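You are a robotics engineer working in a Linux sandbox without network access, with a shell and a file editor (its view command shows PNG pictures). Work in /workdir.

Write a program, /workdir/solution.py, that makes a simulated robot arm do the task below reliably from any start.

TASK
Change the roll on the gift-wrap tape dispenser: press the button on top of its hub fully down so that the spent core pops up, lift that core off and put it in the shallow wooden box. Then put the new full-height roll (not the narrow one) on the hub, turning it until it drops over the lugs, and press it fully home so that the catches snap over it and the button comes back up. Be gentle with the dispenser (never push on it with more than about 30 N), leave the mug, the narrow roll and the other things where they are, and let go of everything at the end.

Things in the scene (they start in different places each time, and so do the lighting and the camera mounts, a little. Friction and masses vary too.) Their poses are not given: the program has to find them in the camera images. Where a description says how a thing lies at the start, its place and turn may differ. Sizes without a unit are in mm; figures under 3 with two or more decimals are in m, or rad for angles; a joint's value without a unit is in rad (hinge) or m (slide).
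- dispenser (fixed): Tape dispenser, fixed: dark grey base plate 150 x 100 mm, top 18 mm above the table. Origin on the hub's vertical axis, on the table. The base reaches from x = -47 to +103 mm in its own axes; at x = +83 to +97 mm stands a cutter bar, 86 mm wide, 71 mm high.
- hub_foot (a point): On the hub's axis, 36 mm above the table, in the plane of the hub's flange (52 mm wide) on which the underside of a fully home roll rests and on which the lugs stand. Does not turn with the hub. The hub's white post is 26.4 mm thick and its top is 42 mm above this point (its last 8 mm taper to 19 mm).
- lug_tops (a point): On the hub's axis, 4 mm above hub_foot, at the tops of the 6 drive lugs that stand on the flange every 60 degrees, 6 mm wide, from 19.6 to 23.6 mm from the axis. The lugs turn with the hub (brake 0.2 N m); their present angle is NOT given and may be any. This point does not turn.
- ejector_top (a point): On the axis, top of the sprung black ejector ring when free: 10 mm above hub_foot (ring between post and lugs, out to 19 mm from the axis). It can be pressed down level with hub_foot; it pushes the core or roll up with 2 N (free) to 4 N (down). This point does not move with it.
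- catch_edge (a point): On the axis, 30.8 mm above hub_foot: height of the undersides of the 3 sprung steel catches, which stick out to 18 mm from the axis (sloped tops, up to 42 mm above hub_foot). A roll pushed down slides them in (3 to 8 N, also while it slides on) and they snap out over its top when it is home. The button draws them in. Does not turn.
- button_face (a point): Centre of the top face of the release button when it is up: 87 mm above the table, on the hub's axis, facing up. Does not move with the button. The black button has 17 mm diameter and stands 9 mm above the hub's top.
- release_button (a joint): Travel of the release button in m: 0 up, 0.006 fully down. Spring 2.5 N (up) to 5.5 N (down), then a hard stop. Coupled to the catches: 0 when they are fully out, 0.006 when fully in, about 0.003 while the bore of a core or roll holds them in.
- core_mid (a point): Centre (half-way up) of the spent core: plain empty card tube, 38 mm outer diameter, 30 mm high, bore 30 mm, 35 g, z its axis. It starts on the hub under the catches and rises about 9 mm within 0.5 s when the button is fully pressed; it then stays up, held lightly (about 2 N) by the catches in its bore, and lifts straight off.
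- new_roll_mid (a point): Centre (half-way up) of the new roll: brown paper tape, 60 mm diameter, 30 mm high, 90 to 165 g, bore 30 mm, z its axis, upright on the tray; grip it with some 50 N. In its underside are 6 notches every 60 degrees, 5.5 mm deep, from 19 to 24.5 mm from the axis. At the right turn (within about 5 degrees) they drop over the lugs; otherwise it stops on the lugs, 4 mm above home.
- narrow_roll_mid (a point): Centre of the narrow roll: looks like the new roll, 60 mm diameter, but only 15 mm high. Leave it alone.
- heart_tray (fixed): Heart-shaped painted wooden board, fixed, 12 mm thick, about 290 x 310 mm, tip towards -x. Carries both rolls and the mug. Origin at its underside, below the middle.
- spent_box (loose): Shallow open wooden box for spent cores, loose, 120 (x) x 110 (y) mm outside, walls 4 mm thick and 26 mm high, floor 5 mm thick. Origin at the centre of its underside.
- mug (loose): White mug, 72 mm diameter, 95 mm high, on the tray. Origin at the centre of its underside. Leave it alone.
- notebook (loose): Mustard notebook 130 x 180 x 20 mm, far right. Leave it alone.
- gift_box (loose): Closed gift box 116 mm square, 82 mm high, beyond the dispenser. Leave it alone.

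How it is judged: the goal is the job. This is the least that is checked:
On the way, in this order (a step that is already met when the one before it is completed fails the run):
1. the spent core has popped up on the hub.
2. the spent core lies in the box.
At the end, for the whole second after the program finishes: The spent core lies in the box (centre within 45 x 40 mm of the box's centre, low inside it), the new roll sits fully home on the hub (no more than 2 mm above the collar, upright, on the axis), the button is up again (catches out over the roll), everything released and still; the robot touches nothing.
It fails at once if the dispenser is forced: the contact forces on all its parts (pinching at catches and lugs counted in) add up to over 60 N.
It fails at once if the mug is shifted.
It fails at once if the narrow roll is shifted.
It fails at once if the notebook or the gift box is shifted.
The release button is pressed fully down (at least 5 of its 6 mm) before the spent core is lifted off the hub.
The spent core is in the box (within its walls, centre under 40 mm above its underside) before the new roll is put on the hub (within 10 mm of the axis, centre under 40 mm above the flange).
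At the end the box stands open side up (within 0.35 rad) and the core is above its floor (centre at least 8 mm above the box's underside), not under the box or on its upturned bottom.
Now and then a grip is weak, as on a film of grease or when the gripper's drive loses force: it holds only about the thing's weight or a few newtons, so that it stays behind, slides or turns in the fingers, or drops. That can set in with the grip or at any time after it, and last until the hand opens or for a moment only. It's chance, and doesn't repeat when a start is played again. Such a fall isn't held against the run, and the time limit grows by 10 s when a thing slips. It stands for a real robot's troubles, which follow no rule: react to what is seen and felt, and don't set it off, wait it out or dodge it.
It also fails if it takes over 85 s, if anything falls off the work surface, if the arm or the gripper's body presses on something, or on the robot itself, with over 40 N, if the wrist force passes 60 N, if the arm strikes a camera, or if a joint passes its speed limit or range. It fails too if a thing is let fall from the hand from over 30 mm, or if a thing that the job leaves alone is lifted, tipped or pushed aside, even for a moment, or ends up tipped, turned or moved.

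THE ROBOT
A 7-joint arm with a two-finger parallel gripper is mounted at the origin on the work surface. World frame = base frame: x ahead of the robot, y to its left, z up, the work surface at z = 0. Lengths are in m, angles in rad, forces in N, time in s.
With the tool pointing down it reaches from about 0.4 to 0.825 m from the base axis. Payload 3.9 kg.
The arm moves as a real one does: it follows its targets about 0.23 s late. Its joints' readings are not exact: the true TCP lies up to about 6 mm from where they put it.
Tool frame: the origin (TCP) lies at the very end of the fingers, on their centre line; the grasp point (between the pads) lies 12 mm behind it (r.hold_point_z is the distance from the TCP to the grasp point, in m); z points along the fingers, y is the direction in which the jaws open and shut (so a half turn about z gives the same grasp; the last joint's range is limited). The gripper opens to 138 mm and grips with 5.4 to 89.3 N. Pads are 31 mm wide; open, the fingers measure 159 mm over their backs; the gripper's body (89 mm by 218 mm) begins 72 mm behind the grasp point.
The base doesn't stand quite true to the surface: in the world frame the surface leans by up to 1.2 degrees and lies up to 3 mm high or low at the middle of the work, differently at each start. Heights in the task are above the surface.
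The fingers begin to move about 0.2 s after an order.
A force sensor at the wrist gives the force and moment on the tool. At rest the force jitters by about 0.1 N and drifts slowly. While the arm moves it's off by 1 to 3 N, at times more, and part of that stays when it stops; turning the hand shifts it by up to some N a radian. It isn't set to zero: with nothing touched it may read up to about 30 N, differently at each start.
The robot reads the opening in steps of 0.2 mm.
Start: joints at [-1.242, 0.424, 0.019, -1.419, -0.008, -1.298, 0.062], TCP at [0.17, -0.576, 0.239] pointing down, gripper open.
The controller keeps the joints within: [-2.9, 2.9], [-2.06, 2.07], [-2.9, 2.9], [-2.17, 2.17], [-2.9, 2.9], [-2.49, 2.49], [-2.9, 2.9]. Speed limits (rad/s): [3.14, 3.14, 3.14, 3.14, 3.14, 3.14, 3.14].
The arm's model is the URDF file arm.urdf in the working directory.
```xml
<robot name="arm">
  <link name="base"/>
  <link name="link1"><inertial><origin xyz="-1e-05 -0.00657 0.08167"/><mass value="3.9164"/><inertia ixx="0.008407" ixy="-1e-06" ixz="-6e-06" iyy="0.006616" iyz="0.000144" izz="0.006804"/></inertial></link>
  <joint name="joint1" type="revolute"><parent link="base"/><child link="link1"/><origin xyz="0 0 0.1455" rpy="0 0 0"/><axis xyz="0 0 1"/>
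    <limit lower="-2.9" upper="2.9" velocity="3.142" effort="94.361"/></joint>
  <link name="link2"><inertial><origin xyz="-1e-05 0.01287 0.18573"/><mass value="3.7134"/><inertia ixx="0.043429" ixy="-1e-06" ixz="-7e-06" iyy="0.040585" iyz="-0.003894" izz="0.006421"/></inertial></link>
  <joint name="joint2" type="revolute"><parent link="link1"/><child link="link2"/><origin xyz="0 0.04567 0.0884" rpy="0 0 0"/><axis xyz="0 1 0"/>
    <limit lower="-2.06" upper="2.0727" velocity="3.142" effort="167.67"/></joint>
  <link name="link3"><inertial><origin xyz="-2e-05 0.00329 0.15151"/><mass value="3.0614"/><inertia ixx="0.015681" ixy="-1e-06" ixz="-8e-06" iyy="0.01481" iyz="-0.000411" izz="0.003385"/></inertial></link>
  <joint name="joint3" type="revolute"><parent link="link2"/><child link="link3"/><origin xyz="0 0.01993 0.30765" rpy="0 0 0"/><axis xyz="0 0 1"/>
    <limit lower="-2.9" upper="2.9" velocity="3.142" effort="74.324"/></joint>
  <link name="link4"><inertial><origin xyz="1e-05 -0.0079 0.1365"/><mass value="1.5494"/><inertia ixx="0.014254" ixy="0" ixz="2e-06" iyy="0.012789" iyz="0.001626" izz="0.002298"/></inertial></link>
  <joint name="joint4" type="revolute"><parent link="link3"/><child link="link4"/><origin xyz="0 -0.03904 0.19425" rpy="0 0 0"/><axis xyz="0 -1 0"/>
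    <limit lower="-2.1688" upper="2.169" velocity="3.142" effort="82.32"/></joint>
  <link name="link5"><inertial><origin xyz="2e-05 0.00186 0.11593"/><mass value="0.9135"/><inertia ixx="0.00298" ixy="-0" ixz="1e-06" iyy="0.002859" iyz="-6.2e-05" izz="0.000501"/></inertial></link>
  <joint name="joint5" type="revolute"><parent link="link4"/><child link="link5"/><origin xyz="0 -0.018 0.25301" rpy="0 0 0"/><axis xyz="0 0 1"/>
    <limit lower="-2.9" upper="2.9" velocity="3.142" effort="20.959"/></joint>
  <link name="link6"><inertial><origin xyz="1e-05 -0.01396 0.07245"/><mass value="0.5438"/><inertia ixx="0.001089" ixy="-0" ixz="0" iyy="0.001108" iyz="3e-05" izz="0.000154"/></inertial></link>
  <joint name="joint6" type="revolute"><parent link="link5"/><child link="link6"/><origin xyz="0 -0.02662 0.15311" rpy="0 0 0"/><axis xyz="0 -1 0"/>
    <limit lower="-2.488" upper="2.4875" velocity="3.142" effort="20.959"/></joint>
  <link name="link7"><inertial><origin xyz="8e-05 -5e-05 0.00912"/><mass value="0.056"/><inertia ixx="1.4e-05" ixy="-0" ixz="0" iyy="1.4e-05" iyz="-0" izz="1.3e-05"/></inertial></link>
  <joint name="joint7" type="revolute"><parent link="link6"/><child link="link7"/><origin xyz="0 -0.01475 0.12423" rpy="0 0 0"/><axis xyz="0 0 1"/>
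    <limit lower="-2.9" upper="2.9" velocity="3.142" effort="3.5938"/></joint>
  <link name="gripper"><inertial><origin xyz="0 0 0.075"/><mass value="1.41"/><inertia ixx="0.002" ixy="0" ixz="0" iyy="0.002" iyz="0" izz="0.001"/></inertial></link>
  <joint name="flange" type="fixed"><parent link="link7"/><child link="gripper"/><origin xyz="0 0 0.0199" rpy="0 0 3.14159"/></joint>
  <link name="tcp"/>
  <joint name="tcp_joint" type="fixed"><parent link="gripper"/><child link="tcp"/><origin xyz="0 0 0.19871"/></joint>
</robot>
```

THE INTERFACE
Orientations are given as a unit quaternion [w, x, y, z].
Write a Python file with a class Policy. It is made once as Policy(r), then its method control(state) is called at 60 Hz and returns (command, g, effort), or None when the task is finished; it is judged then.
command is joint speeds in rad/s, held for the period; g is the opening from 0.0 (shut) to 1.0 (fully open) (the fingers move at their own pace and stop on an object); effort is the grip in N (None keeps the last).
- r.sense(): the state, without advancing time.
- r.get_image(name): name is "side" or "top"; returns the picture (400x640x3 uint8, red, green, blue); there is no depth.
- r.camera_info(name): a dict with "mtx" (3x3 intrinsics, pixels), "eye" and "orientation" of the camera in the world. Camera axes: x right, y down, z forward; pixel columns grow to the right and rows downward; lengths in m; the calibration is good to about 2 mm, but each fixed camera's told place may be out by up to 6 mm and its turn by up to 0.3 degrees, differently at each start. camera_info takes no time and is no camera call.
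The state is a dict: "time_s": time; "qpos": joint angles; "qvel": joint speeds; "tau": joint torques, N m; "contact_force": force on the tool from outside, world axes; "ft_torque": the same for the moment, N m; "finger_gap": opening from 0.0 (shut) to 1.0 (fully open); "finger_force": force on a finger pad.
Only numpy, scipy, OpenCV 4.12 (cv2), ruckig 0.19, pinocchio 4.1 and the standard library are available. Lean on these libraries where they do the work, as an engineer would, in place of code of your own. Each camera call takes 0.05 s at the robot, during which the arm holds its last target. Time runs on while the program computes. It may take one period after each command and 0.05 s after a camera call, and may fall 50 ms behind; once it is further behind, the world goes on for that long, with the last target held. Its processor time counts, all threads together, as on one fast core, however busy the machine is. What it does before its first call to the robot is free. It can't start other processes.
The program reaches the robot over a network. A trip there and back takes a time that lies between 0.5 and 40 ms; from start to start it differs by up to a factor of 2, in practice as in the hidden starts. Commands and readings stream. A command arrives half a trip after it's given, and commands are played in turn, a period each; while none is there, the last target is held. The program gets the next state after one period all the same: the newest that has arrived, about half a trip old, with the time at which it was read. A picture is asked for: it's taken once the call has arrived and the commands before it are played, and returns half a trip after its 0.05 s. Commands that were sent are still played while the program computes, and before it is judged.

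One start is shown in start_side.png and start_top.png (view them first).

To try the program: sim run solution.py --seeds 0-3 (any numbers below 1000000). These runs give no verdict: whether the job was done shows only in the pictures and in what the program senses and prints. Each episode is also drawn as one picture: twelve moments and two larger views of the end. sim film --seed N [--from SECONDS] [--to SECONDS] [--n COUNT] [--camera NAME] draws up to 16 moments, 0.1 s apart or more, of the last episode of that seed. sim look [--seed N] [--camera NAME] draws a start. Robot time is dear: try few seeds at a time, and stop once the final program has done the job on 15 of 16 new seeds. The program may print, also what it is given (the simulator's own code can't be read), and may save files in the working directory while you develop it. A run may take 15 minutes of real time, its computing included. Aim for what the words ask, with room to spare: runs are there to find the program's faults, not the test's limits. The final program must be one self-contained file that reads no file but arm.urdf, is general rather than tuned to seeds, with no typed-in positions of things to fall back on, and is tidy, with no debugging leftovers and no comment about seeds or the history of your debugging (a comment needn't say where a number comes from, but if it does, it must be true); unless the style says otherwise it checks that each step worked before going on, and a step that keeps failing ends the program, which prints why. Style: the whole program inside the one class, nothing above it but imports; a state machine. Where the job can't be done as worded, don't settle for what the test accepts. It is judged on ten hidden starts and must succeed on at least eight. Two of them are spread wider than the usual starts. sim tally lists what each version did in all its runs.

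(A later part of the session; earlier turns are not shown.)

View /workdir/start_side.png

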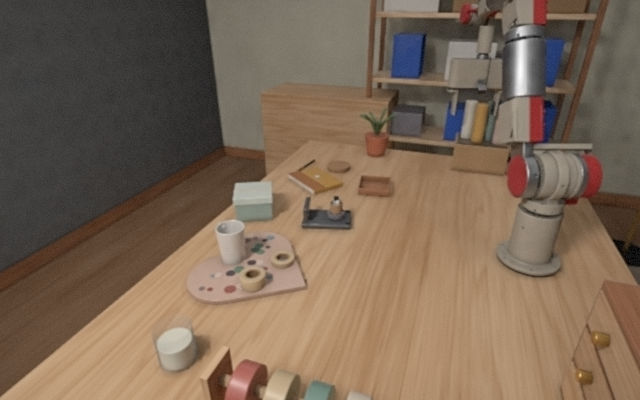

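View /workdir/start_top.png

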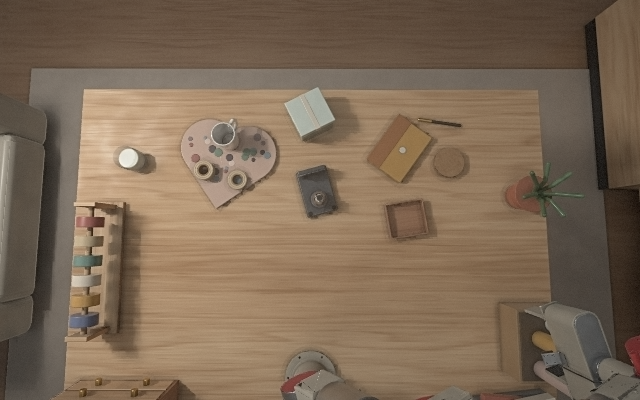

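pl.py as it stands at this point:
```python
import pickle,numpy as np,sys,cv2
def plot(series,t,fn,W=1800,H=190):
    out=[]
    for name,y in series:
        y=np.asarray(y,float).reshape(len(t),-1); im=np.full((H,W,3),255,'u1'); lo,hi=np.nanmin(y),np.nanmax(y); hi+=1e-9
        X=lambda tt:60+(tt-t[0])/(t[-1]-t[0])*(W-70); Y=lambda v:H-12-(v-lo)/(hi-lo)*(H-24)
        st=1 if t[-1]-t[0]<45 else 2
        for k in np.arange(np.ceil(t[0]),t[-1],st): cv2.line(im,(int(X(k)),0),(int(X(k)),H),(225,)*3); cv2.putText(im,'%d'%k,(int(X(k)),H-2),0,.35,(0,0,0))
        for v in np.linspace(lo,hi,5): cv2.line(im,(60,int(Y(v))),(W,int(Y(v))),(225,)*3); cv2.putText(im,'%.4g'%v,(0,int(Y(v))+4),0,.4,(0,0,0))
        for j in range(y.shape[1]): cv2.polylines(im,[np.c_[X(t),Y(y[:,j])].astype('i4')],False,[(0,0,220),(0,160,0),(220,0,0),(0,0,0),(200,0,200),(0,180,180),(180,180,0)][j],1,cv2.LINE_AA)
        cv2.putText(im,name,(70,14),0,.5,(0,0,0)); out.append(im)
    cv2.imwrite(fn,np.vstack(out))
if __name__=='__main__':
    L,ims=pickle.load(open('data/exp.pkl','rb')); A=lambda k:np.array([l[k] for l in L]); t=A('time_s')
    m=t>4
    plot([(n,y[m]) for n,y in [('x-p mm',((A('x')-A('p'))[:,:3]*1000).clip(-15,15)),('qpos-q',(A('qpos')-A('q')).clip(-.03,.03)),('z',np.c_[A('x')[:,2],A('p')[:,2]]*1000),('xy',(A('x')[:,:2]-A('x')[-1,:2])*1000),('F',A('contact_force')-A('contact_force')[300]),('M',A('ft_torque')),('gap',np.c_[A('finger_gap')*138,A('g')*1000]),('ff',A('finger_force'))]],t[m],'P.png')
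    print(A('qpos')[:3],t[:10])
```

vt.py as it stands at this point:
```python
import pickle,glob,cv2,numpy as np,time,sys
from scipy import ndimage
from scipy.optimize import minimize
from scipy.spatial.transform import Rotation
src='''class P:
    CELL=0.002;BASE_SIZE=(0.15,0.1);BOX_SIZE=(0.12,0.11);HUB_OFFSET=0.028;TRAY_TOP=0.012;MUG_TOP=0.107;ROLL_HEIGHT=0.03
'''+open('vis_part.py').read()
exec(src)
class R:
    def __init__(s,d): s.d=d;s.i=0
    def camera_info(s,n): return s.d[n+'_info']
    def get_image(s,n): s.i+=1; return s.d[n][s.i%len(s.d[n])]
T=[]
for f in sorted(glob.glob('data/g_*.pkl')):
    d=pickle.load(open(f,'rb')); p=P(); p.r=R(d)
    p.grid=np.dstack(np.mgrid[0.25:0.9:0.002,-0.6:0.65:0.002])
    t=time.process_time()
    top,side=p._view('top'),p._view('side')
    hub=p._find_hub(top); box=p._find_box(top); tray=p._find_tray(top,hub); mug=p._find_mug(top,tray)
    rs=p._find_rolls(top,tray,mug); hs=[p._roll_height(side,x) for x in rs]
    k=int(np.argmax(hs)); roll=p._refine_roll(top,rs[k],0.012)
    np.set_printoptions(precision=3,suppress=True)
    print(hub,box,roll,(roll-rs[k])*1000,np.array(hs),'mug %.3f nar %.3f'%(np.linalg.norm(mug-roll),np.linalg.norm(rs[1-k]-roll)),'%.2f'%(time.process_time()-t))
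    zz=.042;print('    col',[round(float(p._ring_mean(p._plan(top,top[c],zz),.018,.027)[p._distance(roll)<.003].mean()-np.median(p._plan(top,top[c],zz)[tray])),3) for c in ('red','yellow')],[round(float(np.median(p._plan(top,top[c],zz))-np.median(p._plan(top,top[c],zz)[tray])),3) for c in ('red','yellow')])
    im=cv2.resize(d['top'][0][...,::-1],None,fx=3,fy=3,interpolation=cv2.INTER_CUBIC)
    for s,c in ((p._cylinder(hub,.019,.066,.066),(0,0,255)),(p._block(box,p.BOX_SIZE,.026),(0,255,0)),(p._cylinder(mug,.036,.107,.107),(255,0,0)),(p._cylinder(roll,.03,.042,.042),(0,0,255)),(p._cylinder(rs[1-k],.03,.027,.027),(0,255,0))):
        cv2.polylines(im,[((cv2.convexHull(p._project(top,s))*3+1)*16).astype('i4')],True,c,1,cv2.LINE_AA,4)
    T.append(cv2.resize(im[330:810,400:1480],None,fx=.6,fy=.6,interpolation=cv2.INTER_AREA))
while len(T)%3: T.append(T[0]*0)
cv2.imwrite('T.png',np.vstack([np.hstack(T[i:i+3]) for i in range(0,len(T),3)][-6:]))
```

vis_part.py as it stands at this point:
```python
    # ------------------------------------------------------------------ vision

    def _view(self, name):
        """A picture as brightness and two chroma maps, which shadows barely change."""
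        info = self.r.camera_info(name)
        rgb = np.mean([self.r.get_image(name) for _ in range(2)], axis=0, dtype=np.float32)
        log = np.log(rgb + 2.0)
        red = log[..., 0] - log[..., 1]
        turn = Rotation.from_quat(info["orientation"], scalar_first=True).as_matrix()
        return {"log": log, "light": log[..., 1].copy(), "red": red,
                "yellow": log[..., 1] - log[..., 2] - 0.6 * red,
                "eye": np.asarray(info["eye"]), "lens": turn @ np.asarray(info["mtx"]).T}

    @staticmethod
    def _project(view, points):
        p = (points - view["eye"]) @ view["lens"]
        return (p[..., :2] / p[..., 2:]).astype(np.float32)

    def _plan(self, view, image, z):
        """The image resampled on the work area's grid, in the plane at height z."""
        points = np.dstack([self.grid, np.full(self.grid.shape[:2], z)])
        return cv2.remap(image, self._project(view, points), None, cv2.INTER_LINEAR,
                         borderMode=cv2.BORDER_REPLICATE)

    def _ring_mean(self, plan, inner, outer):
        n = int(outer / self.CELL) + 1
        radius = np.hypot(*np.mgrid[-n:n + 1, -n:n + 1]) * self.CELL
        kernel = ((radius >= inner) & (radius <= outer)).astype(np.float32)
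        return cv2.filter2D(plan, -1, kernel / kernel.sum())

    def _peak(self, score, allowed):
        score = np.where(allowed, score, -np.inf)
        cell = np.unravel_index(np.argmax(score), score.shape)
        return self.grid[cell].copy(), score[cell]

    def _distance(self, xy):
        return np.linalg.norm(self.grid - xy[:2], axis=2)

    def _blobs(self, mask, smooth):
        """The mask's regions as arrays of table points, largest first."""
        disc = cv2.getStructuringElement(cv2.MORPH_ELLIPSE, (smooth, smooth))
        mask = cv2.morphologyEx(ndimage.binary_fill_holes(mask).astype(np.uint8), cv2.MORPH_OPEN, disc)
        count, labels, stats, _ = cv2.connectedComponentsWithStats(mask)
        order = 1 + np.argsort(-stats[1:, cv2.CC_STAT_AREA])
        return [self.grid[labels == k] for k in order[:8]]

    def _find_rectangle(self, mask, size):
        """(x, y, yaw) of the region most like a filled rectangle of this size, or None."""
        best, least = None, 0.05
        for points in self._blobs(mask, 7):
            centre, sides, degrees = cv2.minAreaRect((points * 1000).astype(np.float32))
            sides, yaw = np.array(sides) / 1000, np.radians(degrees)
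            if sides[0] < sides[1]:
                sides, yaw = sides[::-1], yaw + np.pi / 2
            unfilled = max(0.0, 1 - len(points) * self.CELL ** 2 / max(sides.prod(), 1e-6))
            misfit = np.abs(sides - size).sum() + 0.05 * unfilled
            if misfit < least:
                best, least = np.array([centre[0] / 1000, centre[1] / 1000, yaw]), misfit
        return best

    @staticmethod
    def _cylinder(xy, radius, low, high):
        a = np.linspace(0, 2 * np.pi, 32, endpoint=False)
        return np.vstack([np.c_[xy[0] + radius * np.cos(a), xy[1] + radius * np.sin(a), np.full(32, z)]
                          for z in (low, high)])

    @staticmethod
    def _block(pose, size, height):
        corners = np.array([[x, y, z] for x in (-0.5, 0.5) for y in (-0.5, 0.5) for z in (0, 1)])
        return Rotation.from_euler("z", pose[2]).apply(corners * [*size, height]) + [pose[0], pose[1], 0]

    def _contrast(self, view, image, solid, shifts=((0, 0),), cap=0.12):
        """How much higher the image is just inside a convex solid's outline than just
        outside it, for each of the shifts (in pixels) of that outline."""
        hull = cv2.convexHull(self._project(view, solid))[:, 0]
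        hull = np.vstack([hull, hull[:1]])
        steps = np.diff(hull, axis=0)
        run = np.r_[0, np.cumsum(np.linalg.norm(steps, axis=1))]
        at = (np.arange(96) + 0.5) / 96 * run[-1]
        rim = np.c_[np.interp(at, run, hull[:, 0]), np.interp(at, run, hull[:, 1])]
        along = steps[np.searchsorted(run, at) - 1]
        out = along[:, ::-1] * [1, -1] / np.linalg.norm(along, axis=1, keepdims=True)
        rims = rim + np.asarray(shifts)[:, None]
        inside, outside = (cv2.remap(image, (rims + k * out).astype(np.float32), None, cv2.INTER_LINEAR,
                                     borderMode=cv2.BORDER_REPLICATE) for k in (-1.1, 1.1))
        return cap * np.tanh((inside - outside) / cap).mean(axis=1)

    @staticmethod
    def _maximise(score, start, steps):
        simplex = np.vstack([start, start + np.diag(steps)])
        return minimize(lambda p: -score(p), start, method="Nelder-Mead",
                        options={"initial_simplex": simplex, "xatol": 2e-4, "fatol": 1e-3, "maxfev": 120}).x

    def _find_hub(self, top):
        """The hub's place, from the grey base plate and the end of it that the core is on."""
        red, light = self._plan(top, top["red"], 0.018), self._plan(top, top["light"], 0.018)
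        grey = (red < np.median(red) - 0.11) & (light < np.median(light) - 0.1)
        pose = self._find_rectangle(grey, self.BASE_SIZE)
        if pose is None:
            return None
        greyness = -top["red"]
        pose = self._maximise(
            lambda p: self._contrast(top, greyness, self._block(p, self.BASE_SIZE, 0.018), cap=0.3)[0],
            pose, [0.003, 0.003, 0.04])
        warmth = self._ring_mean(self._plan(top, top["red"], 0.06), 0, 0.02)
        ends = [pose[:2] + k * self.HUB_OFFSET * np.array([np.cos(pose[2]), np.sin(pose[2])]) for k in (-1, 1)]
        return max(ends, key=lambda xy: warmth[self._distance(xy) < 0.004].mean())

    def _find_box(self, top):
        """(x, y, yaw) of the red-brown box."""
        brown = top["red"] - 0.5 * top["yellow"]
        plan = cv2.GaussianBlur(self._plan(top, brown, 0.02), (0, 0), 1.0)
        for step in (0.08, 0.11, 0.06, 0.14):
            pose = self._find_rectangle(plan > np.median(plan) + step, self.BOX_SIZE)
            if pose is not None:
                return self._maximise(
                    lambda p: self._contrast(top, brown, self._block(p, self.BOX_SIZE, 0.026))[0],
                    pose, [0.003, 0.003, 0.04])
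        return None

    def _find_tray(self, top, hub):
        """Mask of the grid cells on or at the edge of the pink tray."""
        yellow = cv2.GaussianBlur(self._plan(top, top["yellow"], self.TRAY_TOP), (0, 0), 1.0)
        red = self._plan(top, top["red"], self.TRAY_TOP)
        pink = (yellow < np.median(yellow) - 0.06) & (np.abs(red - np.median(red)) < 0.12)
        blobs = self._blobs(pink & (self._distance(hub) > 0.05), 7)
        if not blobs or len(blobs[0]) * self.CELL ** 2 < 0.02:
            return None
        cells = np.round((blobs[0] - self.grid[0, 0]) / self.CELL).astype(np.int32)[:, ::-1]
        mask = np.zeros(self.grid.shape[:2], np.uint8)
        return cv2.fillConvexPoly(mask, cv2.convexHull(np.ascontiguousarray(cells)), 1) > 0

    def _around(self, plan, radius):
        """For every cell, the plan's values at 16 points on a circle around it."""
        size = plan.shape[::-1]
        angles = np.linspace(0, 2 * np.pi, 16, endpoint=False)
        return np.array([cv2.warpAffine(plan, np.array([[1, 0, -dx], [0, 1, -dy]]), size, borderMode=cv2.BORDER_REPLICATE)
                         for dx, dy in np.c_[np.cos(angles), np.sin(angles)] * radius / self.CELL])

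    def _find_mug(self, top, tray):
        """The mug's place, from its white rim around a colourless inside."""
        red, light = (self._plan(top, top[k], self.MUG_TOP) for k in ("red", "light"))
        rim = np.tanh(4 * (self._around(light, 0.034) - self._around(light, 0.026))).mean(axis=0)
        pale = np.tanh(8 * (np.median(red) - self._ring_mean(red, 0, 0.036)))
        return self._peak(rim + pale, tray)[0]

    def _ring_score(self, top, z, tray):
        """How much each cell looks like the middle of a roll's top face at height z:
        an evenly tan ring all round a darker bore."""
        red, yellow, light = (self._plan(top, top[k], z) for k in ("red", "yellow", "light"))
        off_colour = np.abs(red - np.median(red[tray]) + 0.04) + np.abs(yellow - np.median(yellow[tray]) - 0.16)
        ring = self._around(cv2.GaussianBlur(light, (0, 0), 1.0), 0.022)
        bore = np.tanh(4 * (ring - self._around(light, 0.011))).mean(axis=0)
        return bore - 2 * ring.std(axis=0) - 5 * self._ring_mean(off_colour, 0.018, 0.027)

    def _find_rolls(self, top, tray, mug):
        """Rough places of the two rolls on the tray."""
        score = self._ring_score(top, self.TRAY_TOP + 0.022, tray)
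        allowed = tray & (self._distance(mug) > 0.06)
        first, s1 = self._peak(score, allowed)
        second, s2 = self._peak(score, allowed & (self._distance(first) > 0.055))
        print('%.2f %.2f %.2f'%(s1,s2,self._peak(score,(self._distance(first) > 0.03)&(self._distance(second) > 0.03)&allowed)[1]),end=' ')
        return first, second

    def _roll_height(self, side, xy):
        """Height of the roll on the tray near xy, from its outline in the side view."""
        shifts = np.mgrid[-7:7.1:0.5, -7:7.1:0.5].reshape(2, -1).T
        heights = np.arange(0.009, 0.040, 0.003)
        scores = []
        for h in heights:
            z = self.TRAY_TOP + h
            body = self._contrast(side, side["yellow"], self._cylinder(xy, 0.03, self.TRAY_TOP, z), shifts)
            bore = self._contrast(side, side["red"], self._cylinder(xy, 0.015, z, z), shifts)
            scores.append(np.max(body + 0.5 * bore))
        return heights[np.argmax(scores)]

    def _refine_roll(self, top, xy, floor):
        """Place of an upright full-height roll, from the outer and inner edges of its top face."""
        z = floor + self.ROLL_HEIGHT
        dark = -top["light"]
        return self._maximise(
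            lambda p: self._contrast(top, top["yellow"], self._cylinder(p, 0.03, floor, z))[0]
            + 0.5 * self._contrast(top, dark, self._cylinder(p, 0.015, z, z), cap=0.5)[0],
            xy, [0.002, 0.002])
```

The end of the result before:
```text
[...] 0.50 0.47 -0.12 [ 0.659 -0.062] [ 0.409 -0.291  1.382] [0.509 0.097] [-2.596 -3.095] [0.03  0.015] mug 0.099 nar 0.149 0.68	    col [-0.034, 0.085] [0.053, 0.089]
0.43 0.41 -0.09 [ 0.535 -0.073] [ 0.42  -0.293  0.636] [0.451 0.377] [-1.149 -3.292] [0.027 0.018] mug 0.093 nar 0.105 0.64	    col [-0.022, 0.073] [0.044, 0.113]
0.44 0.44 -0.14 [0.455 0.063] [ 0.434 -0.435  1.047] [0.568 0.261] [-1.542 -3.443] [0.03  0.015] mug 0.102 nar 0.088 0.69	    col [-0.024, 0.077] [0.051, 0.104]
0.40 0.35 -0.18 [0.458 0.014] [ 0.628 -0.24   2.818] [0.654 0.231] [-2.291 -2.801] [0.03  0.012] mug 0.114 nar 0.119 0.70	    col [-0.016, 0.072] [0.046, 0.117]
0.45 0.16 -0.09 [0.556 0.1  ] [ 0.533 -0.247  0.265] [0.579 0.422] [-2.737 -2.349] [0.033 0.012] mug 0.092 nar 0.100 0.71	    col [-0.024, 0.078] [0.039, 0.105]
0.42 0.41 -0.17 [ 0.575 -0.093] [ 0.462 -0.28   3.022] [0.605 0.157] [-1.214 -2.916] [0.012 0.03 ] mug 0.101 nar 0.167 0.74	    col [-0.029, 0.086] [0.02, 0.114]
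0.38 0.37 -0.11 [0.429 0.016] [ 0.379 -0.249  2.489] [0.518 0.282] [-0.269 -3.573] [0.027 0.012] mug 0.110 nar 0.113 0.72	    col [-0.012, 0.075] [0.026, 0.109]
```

```bash
cd /workdir; python3 - <<'E'
s=open('vis_part.py').read()
a=s.index('    def _find_tray'); b=s.index('    def _around')
s=s[:a]+s[b:]
a=s.index('    def _find_mug'); b=s.index('    def _roll_height')
s=s[:a]+'''    def _find_mug(self, top):
        """The mug's place, from its white rim around a colourless inside."""
        red, light = (self._plan(top, top[k], self.MUG_TOP) for k in ("red", "light"))
        rim = self._around(light, 0.034)
        ridge = np.tanh(4 * (rim - self._around(light, 0.026))).mean(axis=0)
        pale = np.tanh(8 * (np.median(red) - self._ring_mean(red, 0, 0.036)))
        bright = np.tanh(4 * (rim.mean(axis=0) - np.median(light) + 0.2))
        xy,s1=self._peak(ridge + pale + 0.5 * bright, True)
        print('mug %.2f %.2f'%(s1,self._peak(ridge + pale + 0.5 * bright, self._distance(xy)>.04)[1]),end=' ')
        return xy

    def _ring_score(self, top, z, mug):
        """How much each cell looks like the middle of a roll's top face at height z:
        an even ring, a little yellower than the tray, all round a darker bore."""
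        red, yellow, light = (self._plan(top, top[k], z) for k in ("red", "yellow", "light"))
        near = self._distance(mug) < 0.13
        off_colour = (np.abs(red - np.median(red[near]) + 0.025)
                      + np.abs(yellow - np.percentile(yellow[near], 20) - 0.085))
        ring = self._around(cv2.GaussianBlur(light, (0, 0), 1.0), 0.022)
        bore = np.tanh(4 * (ring - self._around(light, 0.011))).mean(axis=0)
        return bore - 2 * ring.std(axis=0) - 5 * self._ring_mean(off_colour, 0.018, 0.027)

    def _find_rolls(self, top, mug):
        """Rough places of the two rolls, which share the tray with the mug."""
        score = self._ring_score(top, self.TRAY_TOP + 0.022, mug)
        allowed = (self._distance(mug) > 0.06) & (self._distance(mug) < 0.26)
        first, s1 = self._peak(score, allowed)
        second, s2 = self._peak(score, allowed & (self._distance(first) > 0.055))
        print('%.2f %.2f %.2f'%(s1,s2,self._peak(score,(self._distance(first) > 0.03)&(self._distance(second) > 0.03)&allowed)[1]),end=' ')
        return first, second

'''+s[b:]
open('vis_part.py','w').write(s)
v=open('vt.py').read()
v=v.replace("tray=p._find_tray(top,hub); mug=p._find_mug(top,tray)","mug=p._find_mug(top)").replace("top,tray,mug","top,mug")
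v='\n'.join(l for l in v.split('\n') if 'zz=' not in l)
open('vt.py','w').write(v)
E
OMP_NUM_THREADS=1 python3 vt.py
```

```text
mug 2.33 1.63 0.87 0.87 0.34 [0.495 0.043] [ 0.493 -0.38   2.099] [0.604 0.27 ] [-0.431 -3.843] [0.03  0.015] mug 0.114 nar 0.112 0.76
mug 2.25 1.46 0.88 0.74 0.35 [0.447 0.093] [ 0.487 -0.239  0.812] [0.633 0.228] [-2.661 -1.994] [0.027 0.012] mug 0.114 nar 0.134 0.69
mug 2.30 1.69 0.84 0.83 0.36 [ 0.536 -0.088] [ 0.448 -0.406  2.97 ] [0.591 0.169] [-1.428 -3.489] [0.03  0.015] mug 0.113 nar 0.147 0.70
mug 2.20 1.67 0.89 0.88 0.02 [ 0.552 -0.078] [ 0.568 -0.411  1.861] [0.557 0.319] [-0.586 -3.194] [0.03  0.015] mug 0.100 nar 0.139 0.69
mug 2.23 1.48 0.88 0.79 0.01 [0.494 0.057] [ 0.503 -0.382  0.233] [0.505 0.475] [-1.262 -4.954] [0.027 0.015] mug 0.112 nar 0.154 0.70
mug 2.30 1.63 0.86 0.85 0.35 [ 0.512 -0.114] [ 0.436 -0.354  2.79 ] [0.618 0.086] [-1.959 -2.164] [0.015 0.03 ] mug 0.115 nar 0.129 0.76
mug 2.31 1.67 0.86 0.84 0.38 [0.547 0.053] [ 0.495 -0.294  1.005] [0.611 0.277] [-0.567 -3.479] [0.03  0.015] mug 0.103 nar 0.105 0.69
mug 2.15 1.59 0.87 0.85 0.38 [0.584 0.046] [ 0.416 -0.263  2.566] [0.369 0.319] [ 1.053 -2.602] [0.015 0.03 ] mug 0.137 nar 0.118 0.69
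mug 2.32 1.82 0.85 0.84 0.35 [0.465 0.001] [ 0.395 -0.336  1.732] [0.507 0.217] [ 2.577 -2.656] [0.015 0.027] mug 0.089 nar 0.104 0.72
mug 2.34 1.52 0.86 0.84 0.36 [ 0.659 -0.062] [ 0.409 -0.291  1.382] [0.509 0.097] [-2.596 -3.095] [0.015 0.03 ] mug 0.099 nar 0.149 0.68
mug 2.24 1.62 0.87 0.85 0.40 [ 0.535 -0.073] [ 0.42  -0.293  0.636] [0.451 0.377] [-1.149 -3.292] [0.027 0.018] mug 0.093 nar 0.105 0.68
mug 2.32 1.69 0.87 0.86 0.34 [0.455 0.063] [ 0.434 -0.435  1.047] [0.568 0.261] [-1.542 -3.443] [0.03  0.015] mug 0.102 nar 0.088 0.72
mug 2.25 1.63 0.88 0.81 0.31 [0.458 0.014] [ 0.628 -0.24   2.818] [0.654 0.231] [-2.291 -2.801] [0.03  0.012] mug 0.114 nar 0.119 0.65
mug 2.30 1.55 0.83 0.56 0.38 [0.556 0.1  ] [ 0.533 -0.247  0.265] [0.579 0.422] [-2.737 -2.349] [0.033 0.012] mug 0.092 nar 0.100 0.72
mug 2.26 1.47 0.83 0.75 0.31 [ 0.575 -0.093] [ 0.462 -0.28   3.022] [0.605 0.157] [-1.214 -2.916] [0.012 0.03 ] mug 0.101 nar 0.167 0.71
mug 2.04 1.49 0.83 0.80 0.38 [0.429 0.016] [ 0.379 -0.249  2.489] [0.518 0.282] [-0.269 -3.573] [0.027 0.012] mug 0.110 nar 0.113 0.68
```

```bash
cd /workdir; python3 - <<'E'
s=open('vis_part.py').read()
import re
s='\n'.join(l for l in s.split('\n') if 'print(' not in l)
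s=s.replace('''        xy,s1=self._peak(ridge + pale + 0.5 * bright, True)
        return xy''','''        return self._peak(ridge + pale + 0.5 * bright, True)[0]''')
s=s.replace('''        first, s1 = self._peak(score, allowed)
        second, s2 = self._peak(score, allowed & (self._distance(first) > 0.055))
        return first, second''','''        first = self._peak(score, allowed)[0]
        return first, self._peak(score, allowed & (self._distance(first) > 0.055))[0]''')
open('vis_part.py','w').write(s)
E
cat > main_part.py <<'E'
from collections import Counter, deque

import cv2
import numpy as np
import pinocchio as pin
import ruckig
from scipy import ndimage
from scipy.optimize import minimize
from scipy.spatial.transform import Rotation


class Policy:
    """Changes the roll on the tape dispenser.

    A state machine: each state is a generator that yields once per control period and
    returns the name of the next state. The cameras give rough places; the hub's axis and
    all heights that matter are then found by touch. The tool always points down, so a
    pose is (x, y, z, yaw). Units are m, rad, N and s.
    """

    DT = 1 / 60
    MAX_VISITS = 5              # a state entered more often than this ends the program

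    # The robot
    FULL_GAP = 0.138
    FINGER_THICKNESS, PAD_WIDTH = 0.0105, 0.031
    BODY_SIZE = (0.089, 0.218)
    LAG = 0.098                 # the arm follows its target through two lags of this length
    JOINT_SPEED = 2.9
    MOVED_JOINTS = [0, 1, 3, 4, 5, 6]
    YAW_RANGE = 2.5             # either way from the arm's heading
    LIGHT_GRIP, CORE_GRIP, ROLL_GRIP = 5.4, 25.0, 50.0

    # The things (heights above the table)
    BASE_SIZE, HUB_OFFSET = (0.150, 0.100), 0.028
    FLANGE_WIDTH, FLANGE_TOP, EJECTOR_TOP = 0.052, 0.036, 0.046
    BUTTON_TOP, BUTTON_TRAVEL = 0.087, 0.006
    CORE_WIDTH, CORE_HEIGHT = 0.038, 0.030
    ROLL_WIDTH, ROLL_HEIGHT = 0.060, 0.030
    BOX_SIZE, BOX_FLOOR = (0.120, 0.110), 0.005
    TRAY_TOP, MUG_TOP, MUG_RADIUS = 0.012, 0.107, 0.036

    CARRY_HEIGHT = 0.125        # of the fingertips: whatever they hold clears the button
    ROLL_BITE = 0.014           # how far the fingertips reach down a roll that is picked up
    CELL = 0.002                # of the grid on which the pictures are searched

    def __init__(self, r):
        self.r = r
        self.model = pin.buildModelFromUrdf("arm.urdf")
        self.data = self.model.createData()
        self.tcp_frame = self.model.getFrameId("tcp")
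        self.grid = np.dstack(np.mgrid[0.25:0.9:self.CELL, -0.6:0.65:self.CELL])

        self.q = None               # the joint target, as integrated by the arm
        self.pose = None            # where the tool is meant to be
        self.lead = np.zeros(4)     # added to the pose, to cancel the arm's lag
        self.opening, self.effort = self.FULL_GAP, self.LIGHT_GRIP
        self.raw_forces = deque(maxlen=8)
        self.force_zero = np.zeros(3)
        self.turning_bias = 0j      # the part of the sensor's offset that turns with the hand
        self.table = 0.0            # height of the table at the hub, as the arm reads it
        self.camera_error = np.zeros(2)
        self.failure = None
        self.machine = self._run()

    def control(self, state):
        self.state = state
        self.tcp = self._forward(state["qpos"])
        self.gap = state["finger_gap"] * self.FULL_GAP
        self.raw_forces.append(np.array(state["contact_force"]))
        if self.q is None:
            self.q, self.pose, self.parked = np.array(state["qpos"]), self.tcp.copy(), self.tcp.copy()
        try:
            next(self.machine)
        except StopIteration:
            return None
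        speeds = (self._inverse(self.pose + self.lead) - self.q) / self.DT
        speeds /= max(1.0, np.abs(speeds).max() / self.JOINT_SPEED)
        self.q = self.q + speeds * self.DT
        return speeds, self.opening / self.FULL_GAP, self.effort

    def _run(self):
        name, visits = "survey", Counter()
        while name != "done":
            visits[name] += 1
            if visits[name] > self.MAX_VISITS:
                print(f"Giving up: '{name}' keeps failing ({self.failure}).")
                break
            name = yield from getattr(self, "_state_" + name)()
        yield from self._withdraw()

    def _retry(self, why, name):
        self.failure = why
        print(f"{self.state['time_s']:.1f} s: {why}; next: {name}")
        return name

    # ------------------------------------------------------------------ states

    def _state_survey(self):
        """Find everything in the pictures, with the arm still out of the way."""
        top, side = self._view("top"), self._view("side")
        self.first_view = top
        self.hub_seen, self.box = self._find_hub(top), self._find_box(top)
        self.mug = self._find_mug(top)
        rolls = self._find_rolls(top, self.mug)
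        heights = [self._roll_height(side, xy) for xy in rolls]
        yield
        if self.hub_seen is None or self.box is None:
            return self._retry("the dispenser or the box is not seen", "survey")
        if max(heights) < 0.023 or abs(heights[0] - heights[1]) < 0.005:
            return self._retry("the two rolls cannot be told apart", "survey")
        tall = int(np.argmax(heights))
        self.roll, self.roll_floor = self._refine_roll(top, rolls[tall], self.TRAY_TOP), self.TRAY_TOP
        self.narrow_roll = rolls[1 - tall]
        self.hub = self.hub_seen.copy()
        return "approach"

    def _state_approach(self):
        self.opening = 0.0
        yaw = np.arctan2(self.hub[1], self.hub[0]) - np.pi / 4
        yield from self._move([*self.hub, self.BUTTON_TOP + 0.05, yaw], self._at_hub(self.BUTTON_TOP + 0.02, yaw))
        yield from self._wait(0.4)
        self.q = np.array(self.state["qpos"])   # the first target need not have matched the first reading
        return "press_button"

    def _state_press_button(self):
        """Press with the shut fingertips down to the hard stop, which also gives the hub's height."""
        yield from self._hover(self.BUTTON_TOP + 0.015, 0.0)
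        touched = yield from self._touch(self.table + self.BUTTON_TOP - 0.015, 0.015)
        if touched is not None and (yield from self._push(11.0, touched - 0.009, 0.010)):
            yield from self._wait(0.4)
            if touched - self.tcp[2] > self.BUTTON_TRAVEL - 0.0015:
                self.button_up = touched
                self.table = self.tcp[2] - (self.BUTTON_TOP - self.BUTTON_TRAVEL)
                return "feel_hub"
        yield from self._rise(self.BUTTON_TOP + 0.015)
        if not (yield from self._centre_on(self.CORE_WIDTH, self.FLANGE_TOP + 0.016, 0.1)):
            return self._retry("the hub is not where it was seen", "press_button")
        return self._retry("the button did not go fully down", "press_button")

    def _state_feel_hub(self):
        """Find the hub's axis by closing the fingers lightly on its flange."""
        yield from self._rise(self.BUTTON_TOP + 0.005)
        if not (yield from self._centre_on(self.FLANGE_WIDTH, self.FLANGE_TOP - 0.006, 0.086)):
            return self._retry("the hub's flange is not felt", "feel_hub")
        self.camera_error = self.hub - self.hub_seen
        return "take_core"

    def _state_take_core(self):
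        if np.linalg.norm(self.tcp[:2] - self.hub) > 0.012 or self.gap < 0.06:
            yield from self._hover(self.BUTTON_TOP + 0.015, 0.07)
        yield from self._move(self._at_hub(self.EJECTOR_TOP + 0.006), speed=0.2)
        yield from self._tare()
        if not (yield from self._grip(self.CORE_WIDTH, self.CORE_GRIP)):
            yield from self._release(0.07)
            return self._retry("no core on the hub", "find_core")
        if not (yield from self._pull(12.0, self.pose[2] + 0.008, 0.025)):
            yield from self._release(0.07)
            return self._retry("the core is still under the catches", "press_button")
        yield from self._move(self._at_hub(self.CARRY_HEIGHT), speed=0.12, holding=self.CORE_WIDTH)
        if not self._holds(self.CORE_WIDTH):
            yield from self._release(0.07)
            return self._retry("the core slid out of the fingers", "take_core")
        return "stow_core"

    def _state_stow_core(self):
        """Carry the core to the box and let go of it on the floor."""
        box, yaw = self.box[:2] + self.camera_error, self.pose[3]
        yaw = self._nearest_yaw(yaw, box)
        yield from self._move([*box, self.table + self.CARRY_HEIGHT - 0.02, yaw],
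                              [*box, self.table + self.BOX_FLOOR + self.CORE_HEIGHT + 0.006, yaw],
                              speed=0.3, holding=self.CORE_WIDTH)
        if self._holds(self.CORE_WIDTH):
            yield from self._tare()
            yield from self._push(4.0, self.table - 0.005, 0.025, gain=0.008)
        yield from self._release(0.052)
        yield from self._rise(self.CARRY_HEIGHT)
        return "take_roll"

    def _state_take_roll(self):
        """Feel for the top of the roll, then grip it high up, so that the hand stays above the mug."""
        xy = self.roll + self.camera_error
        yaw = self._clear_yaw(self.roll)
        top = self.table + self.roll_floor + self.ROLL_HEIGHT
        self.opening = 0.034
        yield from self._move([*xy, self.table + self.CARRY_HEIGHT - 0.02, yaw], [*xy, top + 0.016, yaw])
        top = yield from self._touch(top - 0.013, 0.018)
        if top is None:
            return self._retry("the roll is not where it was seen", "find_roll")
        yield from self._move([*xy, top + 0.006, yaw])
        yield from self._release(self.ROLL_WIDTH + 0.024)
        yield from self._move([*xy, top - self.ROLL_BITE, yaw], speed=0.1)
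        if not (yield from self._grip(self.ROLL_WIDTH, self.ROLL_GRIP)):
            yield from self._release(self.ROLL_WIDTH + 0.024)
            return self._retry("the roll was missed", "find_roll")
        return "carry_roll"

    def _state_carry_roll(self):
        height = self.table + self.CARRY_HEIGHT
        yaw = self._nearest_yaw(self.pose[3], self.hub)
        yield from self._move([*self.pose[:2], height, self.pose[3]], [*self.hub, height, yaw],
                              speed=0.25, holding=self.ROLL_WIDTH)
        if not self._holds(self.ROLL_WIDTH):
            return self._retry("the roll slid out of the fingers", "find_roll")
        return "thread_roll"

    def _state_thread_roll(self):
        """Lower the roll over the post and the catches, as far as the ejector ring."""
        underside = self.ROLL_HEIGHT - self.ROLL_BITE
        seat = self.table + self.EJECTOR_TOP + underside
        across = np.array([np.cos(self.pose[3]), np.sin(self.pose[3])])
        for shift in (0.0, 0.006, -0.006, 0.012, -0.012):
            yield from self._move([*(self.hub + shift * across), self.table + self.BUTTON_TOP + underside + 0.006,
                                   self.pose[3]], speed=0.1)
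            yield from self._tare()
            yield from self._push(16.0, seat, 0.022, give=True)
            if not self._holds(self.ROLL_WIDTH):
                return self._retry("the roll slid out of the fingers", "find_roll")
            if self.tcp[2] < seat + 0.016:
                return "seat_roll"
            yield from self._rise(self.BUTTON_TOP + underside + 0.006)
        return self._retry("the roll does not go over the post", "thread_roll")

    def _state_seat_roll(self):
        """Grip the roll afresh on the hub's axis, turn it until it drops over the lugs, and push it home."""
        yield from self._release(self.ROLL_WIDTH + 0.018)
        yield from self._move(self._at_hub(self.EJECTOR_TOP + 0.011), speed=0.1)
        yield from self._wait(0.15)
        yield from self._tare()
        if not (yield from self._grip(self.ROLL_WIDTH, self.ROLL_GRIP)):
            yield from self._release(self.ROLL_WIDTH + 0.018)
            return self._retry("no roll on the hub", "find_roll")
        floor = self.table + self.FLANGE_TOP + 0.003
        if not (yield from self._push(13.0, floor, 0.012, give=True)):
            return self._retry("the fingers slid down the roll", "press_roll")
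        yield from self._turn_in(floor)
        yield from self._push(20.0, floor, 0.008, give=True)
        yield from self._wait(0.25)
        yield from self._release(self.ROLL_WIDTH + 0.018)
        return "check_button"

    def _state_press_roll(self):
        """Push the roll down with the fingertips on its top face, and see how far it goes."""
        yield from self._release(self.ROLL_WIDTH + 0.018)
        yield from self._hover(self.CARRY_HEIGHT - 0.012, 0.042)
        home = self.table + self.FLANGE_TOP + self.ROLL_HEIGHT
        if (yield from self._touch(home - 0.004, 0.025)) is None:
            return self._retry("no roll on the hub", "find_roll")
        yield from self._push(20.0, home - 0.004, 0.02)
        yield from self._wait(0.25)
        height = self.tcp[2] - home
        yield from self._move([*self.hub, self.tcp[2] + 0.014, self.pose[3]])
        return "check_button" if height < 0.002 else "seat_roll"

    def _state_check_button(self):
        """The button is fully up only if the catches have snapped out over the roll."""
        yield from self._hover(self.BUTTON_TOP + 0.006, 0.0)
        touched = yield from self._touch(self.button_up - 0.0045, 0.008)
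        if touched is not None and touched > self.button_up - 0.0015:
            return "done"
        return self._retry("the catches are not out", "press_roll")

    def _state_find_core(self):
        yield from self._rise(self.CARRY_HEIGHT)
        return "done"

    def _state_find_roll(self):
        yield from self._rise(self.CARRY_HEIGHT)
        return "done"

    # ------------------------------------------------------------------ skills

    def _centre_on(self, width, height, opening):
        """Close lightly on a round part of the hub from two sides; the arm gives way until it
        is centred. The quarter turn between also shows how the force offset turns with the hand."""
        yield from self._release(opening)
        heading = np.arctan2(self.hub[1], self.hub[0])
        yaws = (self.pose[3], self.pose[3] + np.copysign(np.pi / 2, heading - self.pose[3]))
        offsets = []
        for yaw in yaws:
            yield from self._move(self._at_hub(height, yaw), speed=0.2)
            yield from self._tare(0.25)
            offsets.append(complex(*np.mean(self.raw_forces, axis=0)[:2]))
            jaws = np.array([-np.sin(yaw), np.cos(yaw)])
            yield from self._grip(width, self.LIGHT_GRIP)
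            for _ in range(3):
                pull = self._force()[:2] @ jaws
                slack = np.sign(pull) * np.clip((self.gap - width) / 2, 0, 0.012)
                self.hub += jaws * ((self.tcp[:2] - self.hub) @ jaws + slack)
                if abs(pull) < 2.5:
                    break
                yield from self._move(self._at_hub(height), speed=0.05)
                yield from self._wait(0.2)
            felt = abs(self.gap - width) < 0.003
            yield from self._release(opening - 0.008)
            if not felt:
                return False
        self.turning_bias = (offsets[1] - offsets[0]) / (np.exp(1j * yaws[1]) - np.exp(1j * yaws[0]))
        return True

    def _turn_in(self, floor):
        """Turn the roll on the lugs under light pressure until it sinks or takes the hub along."""
        heading = np.arctan2(self.hub[1], self.hub[0])
        rate = np.copysign(0.35, heading - self.pose[3])
        yield from self._wait(0.15)
        start = self.tcp.copy()
        while abs(self.pose[3] - start[3]) < np.radians(75) and self.tcp[2] > max(start[2] - 0.002, floor):
            force = self._force()
            down = np.clip(0.0008 * (9.0 - force[2]), 0.0, 0.008)
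            yield from self._drift([*self._give_way(force), -down, rate])
        self.lead[:] = 0

    def _hover(self, height, opening):
        """Bring the fingertips to a height over the hub, clear of the button, with this opening."""
        if self.pose[2] < self.table + height - 0.001:
            yield from self._rise(height)
        self.opening = opening
        yield from self._move(self._at_hub(height))
        yield from self._release(opening)

    def _rise(self, height):
        yield from self._move([*self.pose[:2], max(self.pose[2], self.table + height), self.pose[3]], speed=0.3)

    def _withdraw(self):
        if self.gap > 0.02:
            yield from self._release(min(self.gap + 0.016, self.FULL_GAP))
        yield from self._rise(self.CARRY_HEIGHT + 0.02)
        yield from self._wait(0.3)

    def _grip(self, width, effort):
        """Close on a thing; true if it has the expected width."""
        self.opening, self.effort = max(width - 0.012, 0.0), effort
        yield from self._wait(0.25)
        for _ in range(45):
            if self.state["finger_force"] > 0.7 * effort or self.gap < self.opening + 0.001:
                break
            yield
        yield from self._wait(0.15)
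        return self._holds(width)

    def _holds(self, width):
        return abs(self.gap - width) < 0.004

    def _release(self, opening):
        """Set the opening and wait for the fingers to get there."""
        self.opening = opening
        for _ in range(70):
            if abs(self.gap - opening) < 0.002:
                break
            yield

    def _touch(self, floor, speed):
        """Go down until the fingertips touch; the height at which they did, or None."""
        yield from self._tare(0.05)
        height = None
        while height is None and self.tcp[2] > floor:
            yield from self._drift([0, 0, -speed, 0])
            if self.state["finger_force"] > 0.2 or self._force()[2] > 5.0:
                height = self.tcp[2]
        self.lead[:] = 0
        return height

    def _push(self, force, floor, speed, gain=0.0015, give=False):
        """Go down until the force is met (true) or the floor is reached (false)."""
        while self.tcp[2] > floor and self.pose[2] > floor - 0.006:
            felt = self._force()
            if felt[2] > force:
                break
            sideways = self._give_way(felt) if give else (0, 0)
            yield from self._drift([*sideways, -np.clip(gain * (force - felt[2]), 0.003, speed), 0])
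        self.lead[:] = 0
        return self._force()[2] > force

    def _pull(self, force, ceiling, speed):
        """Go up to the ceiling (true), unless that takes more than the force (false)."""
        while self.tcp[2] < ceiling and self._force()[2] > -force:
            yield from self._drift([0, 0, speed, 0])
        self.lead[:] = 0
        return self.tcp[2] >= ceiling

    @staticmethod
    def _give_way(force):
        """A sideways speed that yields to the sideways force."""
        size = max(np.linalg.norm(force[:2]), 1e-6)
        return force[:2] / size * np.clip(0.0012 * (size - 1.0), 0.0, 0.012)

    def _tare(self, settle=0.1):
        yield from self._wait(settle + 0.1)
        self.force_zero = self.force_zero + self._force(self.raw_forces.maxlen)

    def _force(self, samples=3):
        turning = self.turning_bias * np.exp(1j * self.tcp[3])
        return np.mean(list(self.raw_forces)[-samples:], axis=0) - [turning.real, turning.imag, 0] - self.force_zero

    # ------------------------------------------------------------------ motion

    def _at_hub(self, height, yaw=None):
        return [*self.hub, self.table + height, self.pose[3] if yaw is None else yaw]

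    def _nearest_yaw(self, yaw, xy):
        heading = np.arctan2(xy[1], xy[0])
        return np.clip(yaw, heading - self.YAW_RANGE, heading + self.YAW_RANGE)

    def _clear_yaw(self, xy):
        """The yaw that keeps the hand's body furthest from the mug and its fingers from the narrow roll."""
        yaws = np.arctan2(xy[1], xy[0]) + np.linspace(-np.pi / 2, np.pi / 2, 37)

        def room(thing, radius, half_size):
            local = complex(*(thing - xy)) * np.exp(-1j * yaws)
            return np.linalg.norm(np.maximum(np.abs([local.real, local.imag]).T - half_size, 0), axis=1) - radius

        fingers = [self.PAD_WIDTH / 2, self.ROLL_WIDTH / 2 + 0.012 + self.FINGER_THICKNESS]
        body = room(self.mug, self.MUG_RADIUS, np.array(self.BODY_SIZE) / 2)
        tips = np.minimum(room(self.narrow_roll, self.ROLL_WIDTH / 2, fingers), room(self.mug, self.MUG_RADIUS, fingers))
        return yaws[np.argmax(np.minimum(body, 0.02) + 2 * np.minimum(tips, 0.02) + 0.01 * (body + tips))]

    def _move(self, *waypoints, speed=0.55, holding=None):
        """Straight moves through the waypoints, with slightly rounded corners.
        If a thing of width `holding` leaves the fingers, only the leg under way is finished."""
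        legs, start, begin = [], self.pose.copy(), 0.0
        origin = start
        for goal in np.array(waypoints, float):
            request = ruckig.InputParameter(4)
            request.target_position = goal - start
            request.max_velocity = [speed] * 3 + [1.7]
            request.max_acceleration = [1.5] * 3 + [4.5]
            request.max_jerk = [12.0] * 3 + [30.0]
            request.synchronization = ruckig.Synchronization.Phase
            leg = ruckig.Trajectory(4)
            ruckig.Ruckig(4).calculate(request, leg)
            legs.append((begin, leg))
            start, begin = goal, begin + max(leg.duration - 0.15, 0.0)
        t = 0.0
        while t < max(begin + leg.duration for begin, leg in legs):
            t += self.DT
            if holding and not self._holds(holding):
                legs = [(begin, leg) for begin, leg in legs if begin <= t]
            p, v, a = np.sum([leg.at_time(np.clip(t - begin, 0, leg.duration)) for begin, leg in legs], axis=0)
            self.pose, self.lead = origin + p, 2 * self.LAG * v + self.LAG ** 2 * a
            yield
        self.lead[:] = 0

    def _drift(self, velocity):
        self.pose = self.pose + np.multiply(velocity, self.DT)
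        self.lead = np.multiply(velocity, 1.6 * self.LAG)
        yield

    def _wait(self, seconds):
        for _ in range(round(seconds / self.DT)):
            yield

    def _forward(self, q):
        pin.framesForwardKinematics(self.model, self.data, np.asarray(q))
        frame = self.data.oMf[self.tcp_frame]
        yaw = np.arctan2(frame.rotation[1, 0], frame.rotation[0, 0])
        near = yaw if self.pose is None else self.pose[3]
        return np.r_[frame.translation, near + (yaw - near + np.pi) % (2 * np.pi) - np.pi]

    def _inverse(self, pose):
        """Joints for a pose, from the present target on, with the third joint left as it is."""
        turn = pin.rpy.rpyToMatrix(np.pi, 0.0, pose[3])
        q = self.q.copy()
        for _ in range(2):
            jacobian = pin.computeFrameJacobian(self.model, self.data, q, self.tcp_frame,
                                                pin.LOCAL_WORLD_ALIGNED)[:, self.MOVED_JOINTS]
            frame = pin.updateFramePlacement(self.model, self.data, self.tcp_frame)
            error = np.r_[pose[:3] - frame.translation, pin.log3(turn @ frame.rotation.T)]
            q[self.MOVED_JOINTS] += np.linalg.solve(jacobian.T @ jacobian + 1e-5 * np.eye(6), jacobian.T @ error)
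        return np.clip(q, self.model.lowerPositionLimit + 0.02, self.model.upperPositionLimit - 0.02)

E
cat > wrap.py <<'E'


import pickle as _pk, time as _tm, os as _os
_Base = Policy
class Policy(_Base):
    def __init__(s, r):
        s.L = []; s.IM = []; s.ev = []; s.cur = ''
        class R:
            def __getattr__(_, n): return getattr(r, n)
            def get_image(_, n):
                im = r.get_image(n); s.IM.append((s.state['time_s'], n, im, r.camera_info(n))); return im
        super().__init__(R())
        for n in dir(s):
            if n.startswith('_state_'): setattr(s, n, s.wrap(n[7:], getattr(s, n)))
    def wrap(s, n, f):
        def g():
            s.cur = n; s.ev.append('%s@%.1f' % (n, s.state['time_s']))
            return (yield from f())
        return g
    def control(s, st):
        try: out = super().control(st)
        except Exception:
            import traceback; print(traceback.format_exc()); out = None
        s.L.append(dict(st, p=s.pose.copy(), x=s.tcp, q=s.q, g=s.opening, F=s._force(), tag=s.cur))
        if out is not None: out = s.inject(out)
        if out is None or (st['time_s'] > 84 and not getattr(s, 'saved', 0)):
            s.saved = 1
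            key = '%03d_%03d' % tuple(abs(s.hub_seen) * 1000)
            _pk.dump((s.L, s.IM, {k: v for k, v in vars(s).items() if isinstance(v, (np.ndarray, float)) and k != 'grid'}), open('data/r_%s.pkl' % key, 'wb'))
            print(key, ' '.join(s.ev), 'cam err', np.round(s.camera_error * 1000, 1), 'table %.1f' % (s.table * 1000))
        return out
    def inject(s, out): return out
E
cat > mk.sh <<'E'
cat main_part.py vis_part.py > solution.py; cat solution.py wrap.py $1 > dev.py
E
cat > show.py <<'E'
from pl import *
L,IM,V=pickle.load(open('data/r_%s.pkl'%sys.argv[1],'rb')); A=lambda k:np.array([l[k] for l in L]); t=A('time_s')
m=(t>float(sys.argv[2]))&(t<float(sys.argv[3]))
x,p=A('x'),A('p'); M=A('ft_torque')
plot([(n,y[m]) for n,y in [('x-p mm',((x-p)[:,:3]*1000).clip(-8,8)),('z',((np.c_[x[:,2],p[:,2]]-V['table'])*1000).clip(0,float(sys.argv[4]) if len(sys.argv)>4 else 130)),('xy-hub',((np.c_[x[:,:2],p[:,:2]]-np.r_[V['hub'],V['hub']])*1000).clip(-8,8)),('yaw',x[:,3]),('F',A('F').clip(-20,35)),('Mz',M[:,2]),('gap',np.c_[A('finger_gap')*138,A('g')*1000]),('ff',A('finger_force'))]],t[m],'P.png')
E
sh mk.sh; sim run dev.py --seeds 0
```

```text
seed 0: ran (65.27 s, 0.38 s of it while the program computed)
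  peaks (forces smoothed over 0.04 s; joint_speed as a share of its limit): {'wrist_N': 29.72, 'joint_speed': 0.89}
  printed:
    38.6 s: the catches are not out; next: press_roll
    51.7 s: the catches are not out; next: press_roll
    495_042 survey@0.0 approach@0.6 press_button@2.9 feel_hub@5.4 take_core@11.3 stow_core@13.7 take_roll@18.6 carry_roll@23.4 thread_roll@25.1 seat_roll@29.8 check_button@36.3 press_roll@38.6 seat_roll@42.8 check_button@49.3 press_roll@51.7 seat_roll@55.9 check_button@61.0 cam err [-4.9 -7. ] table -0.2
seed 0 drawn, picture: /workdir/pics/film_18_0.png
1 run
```

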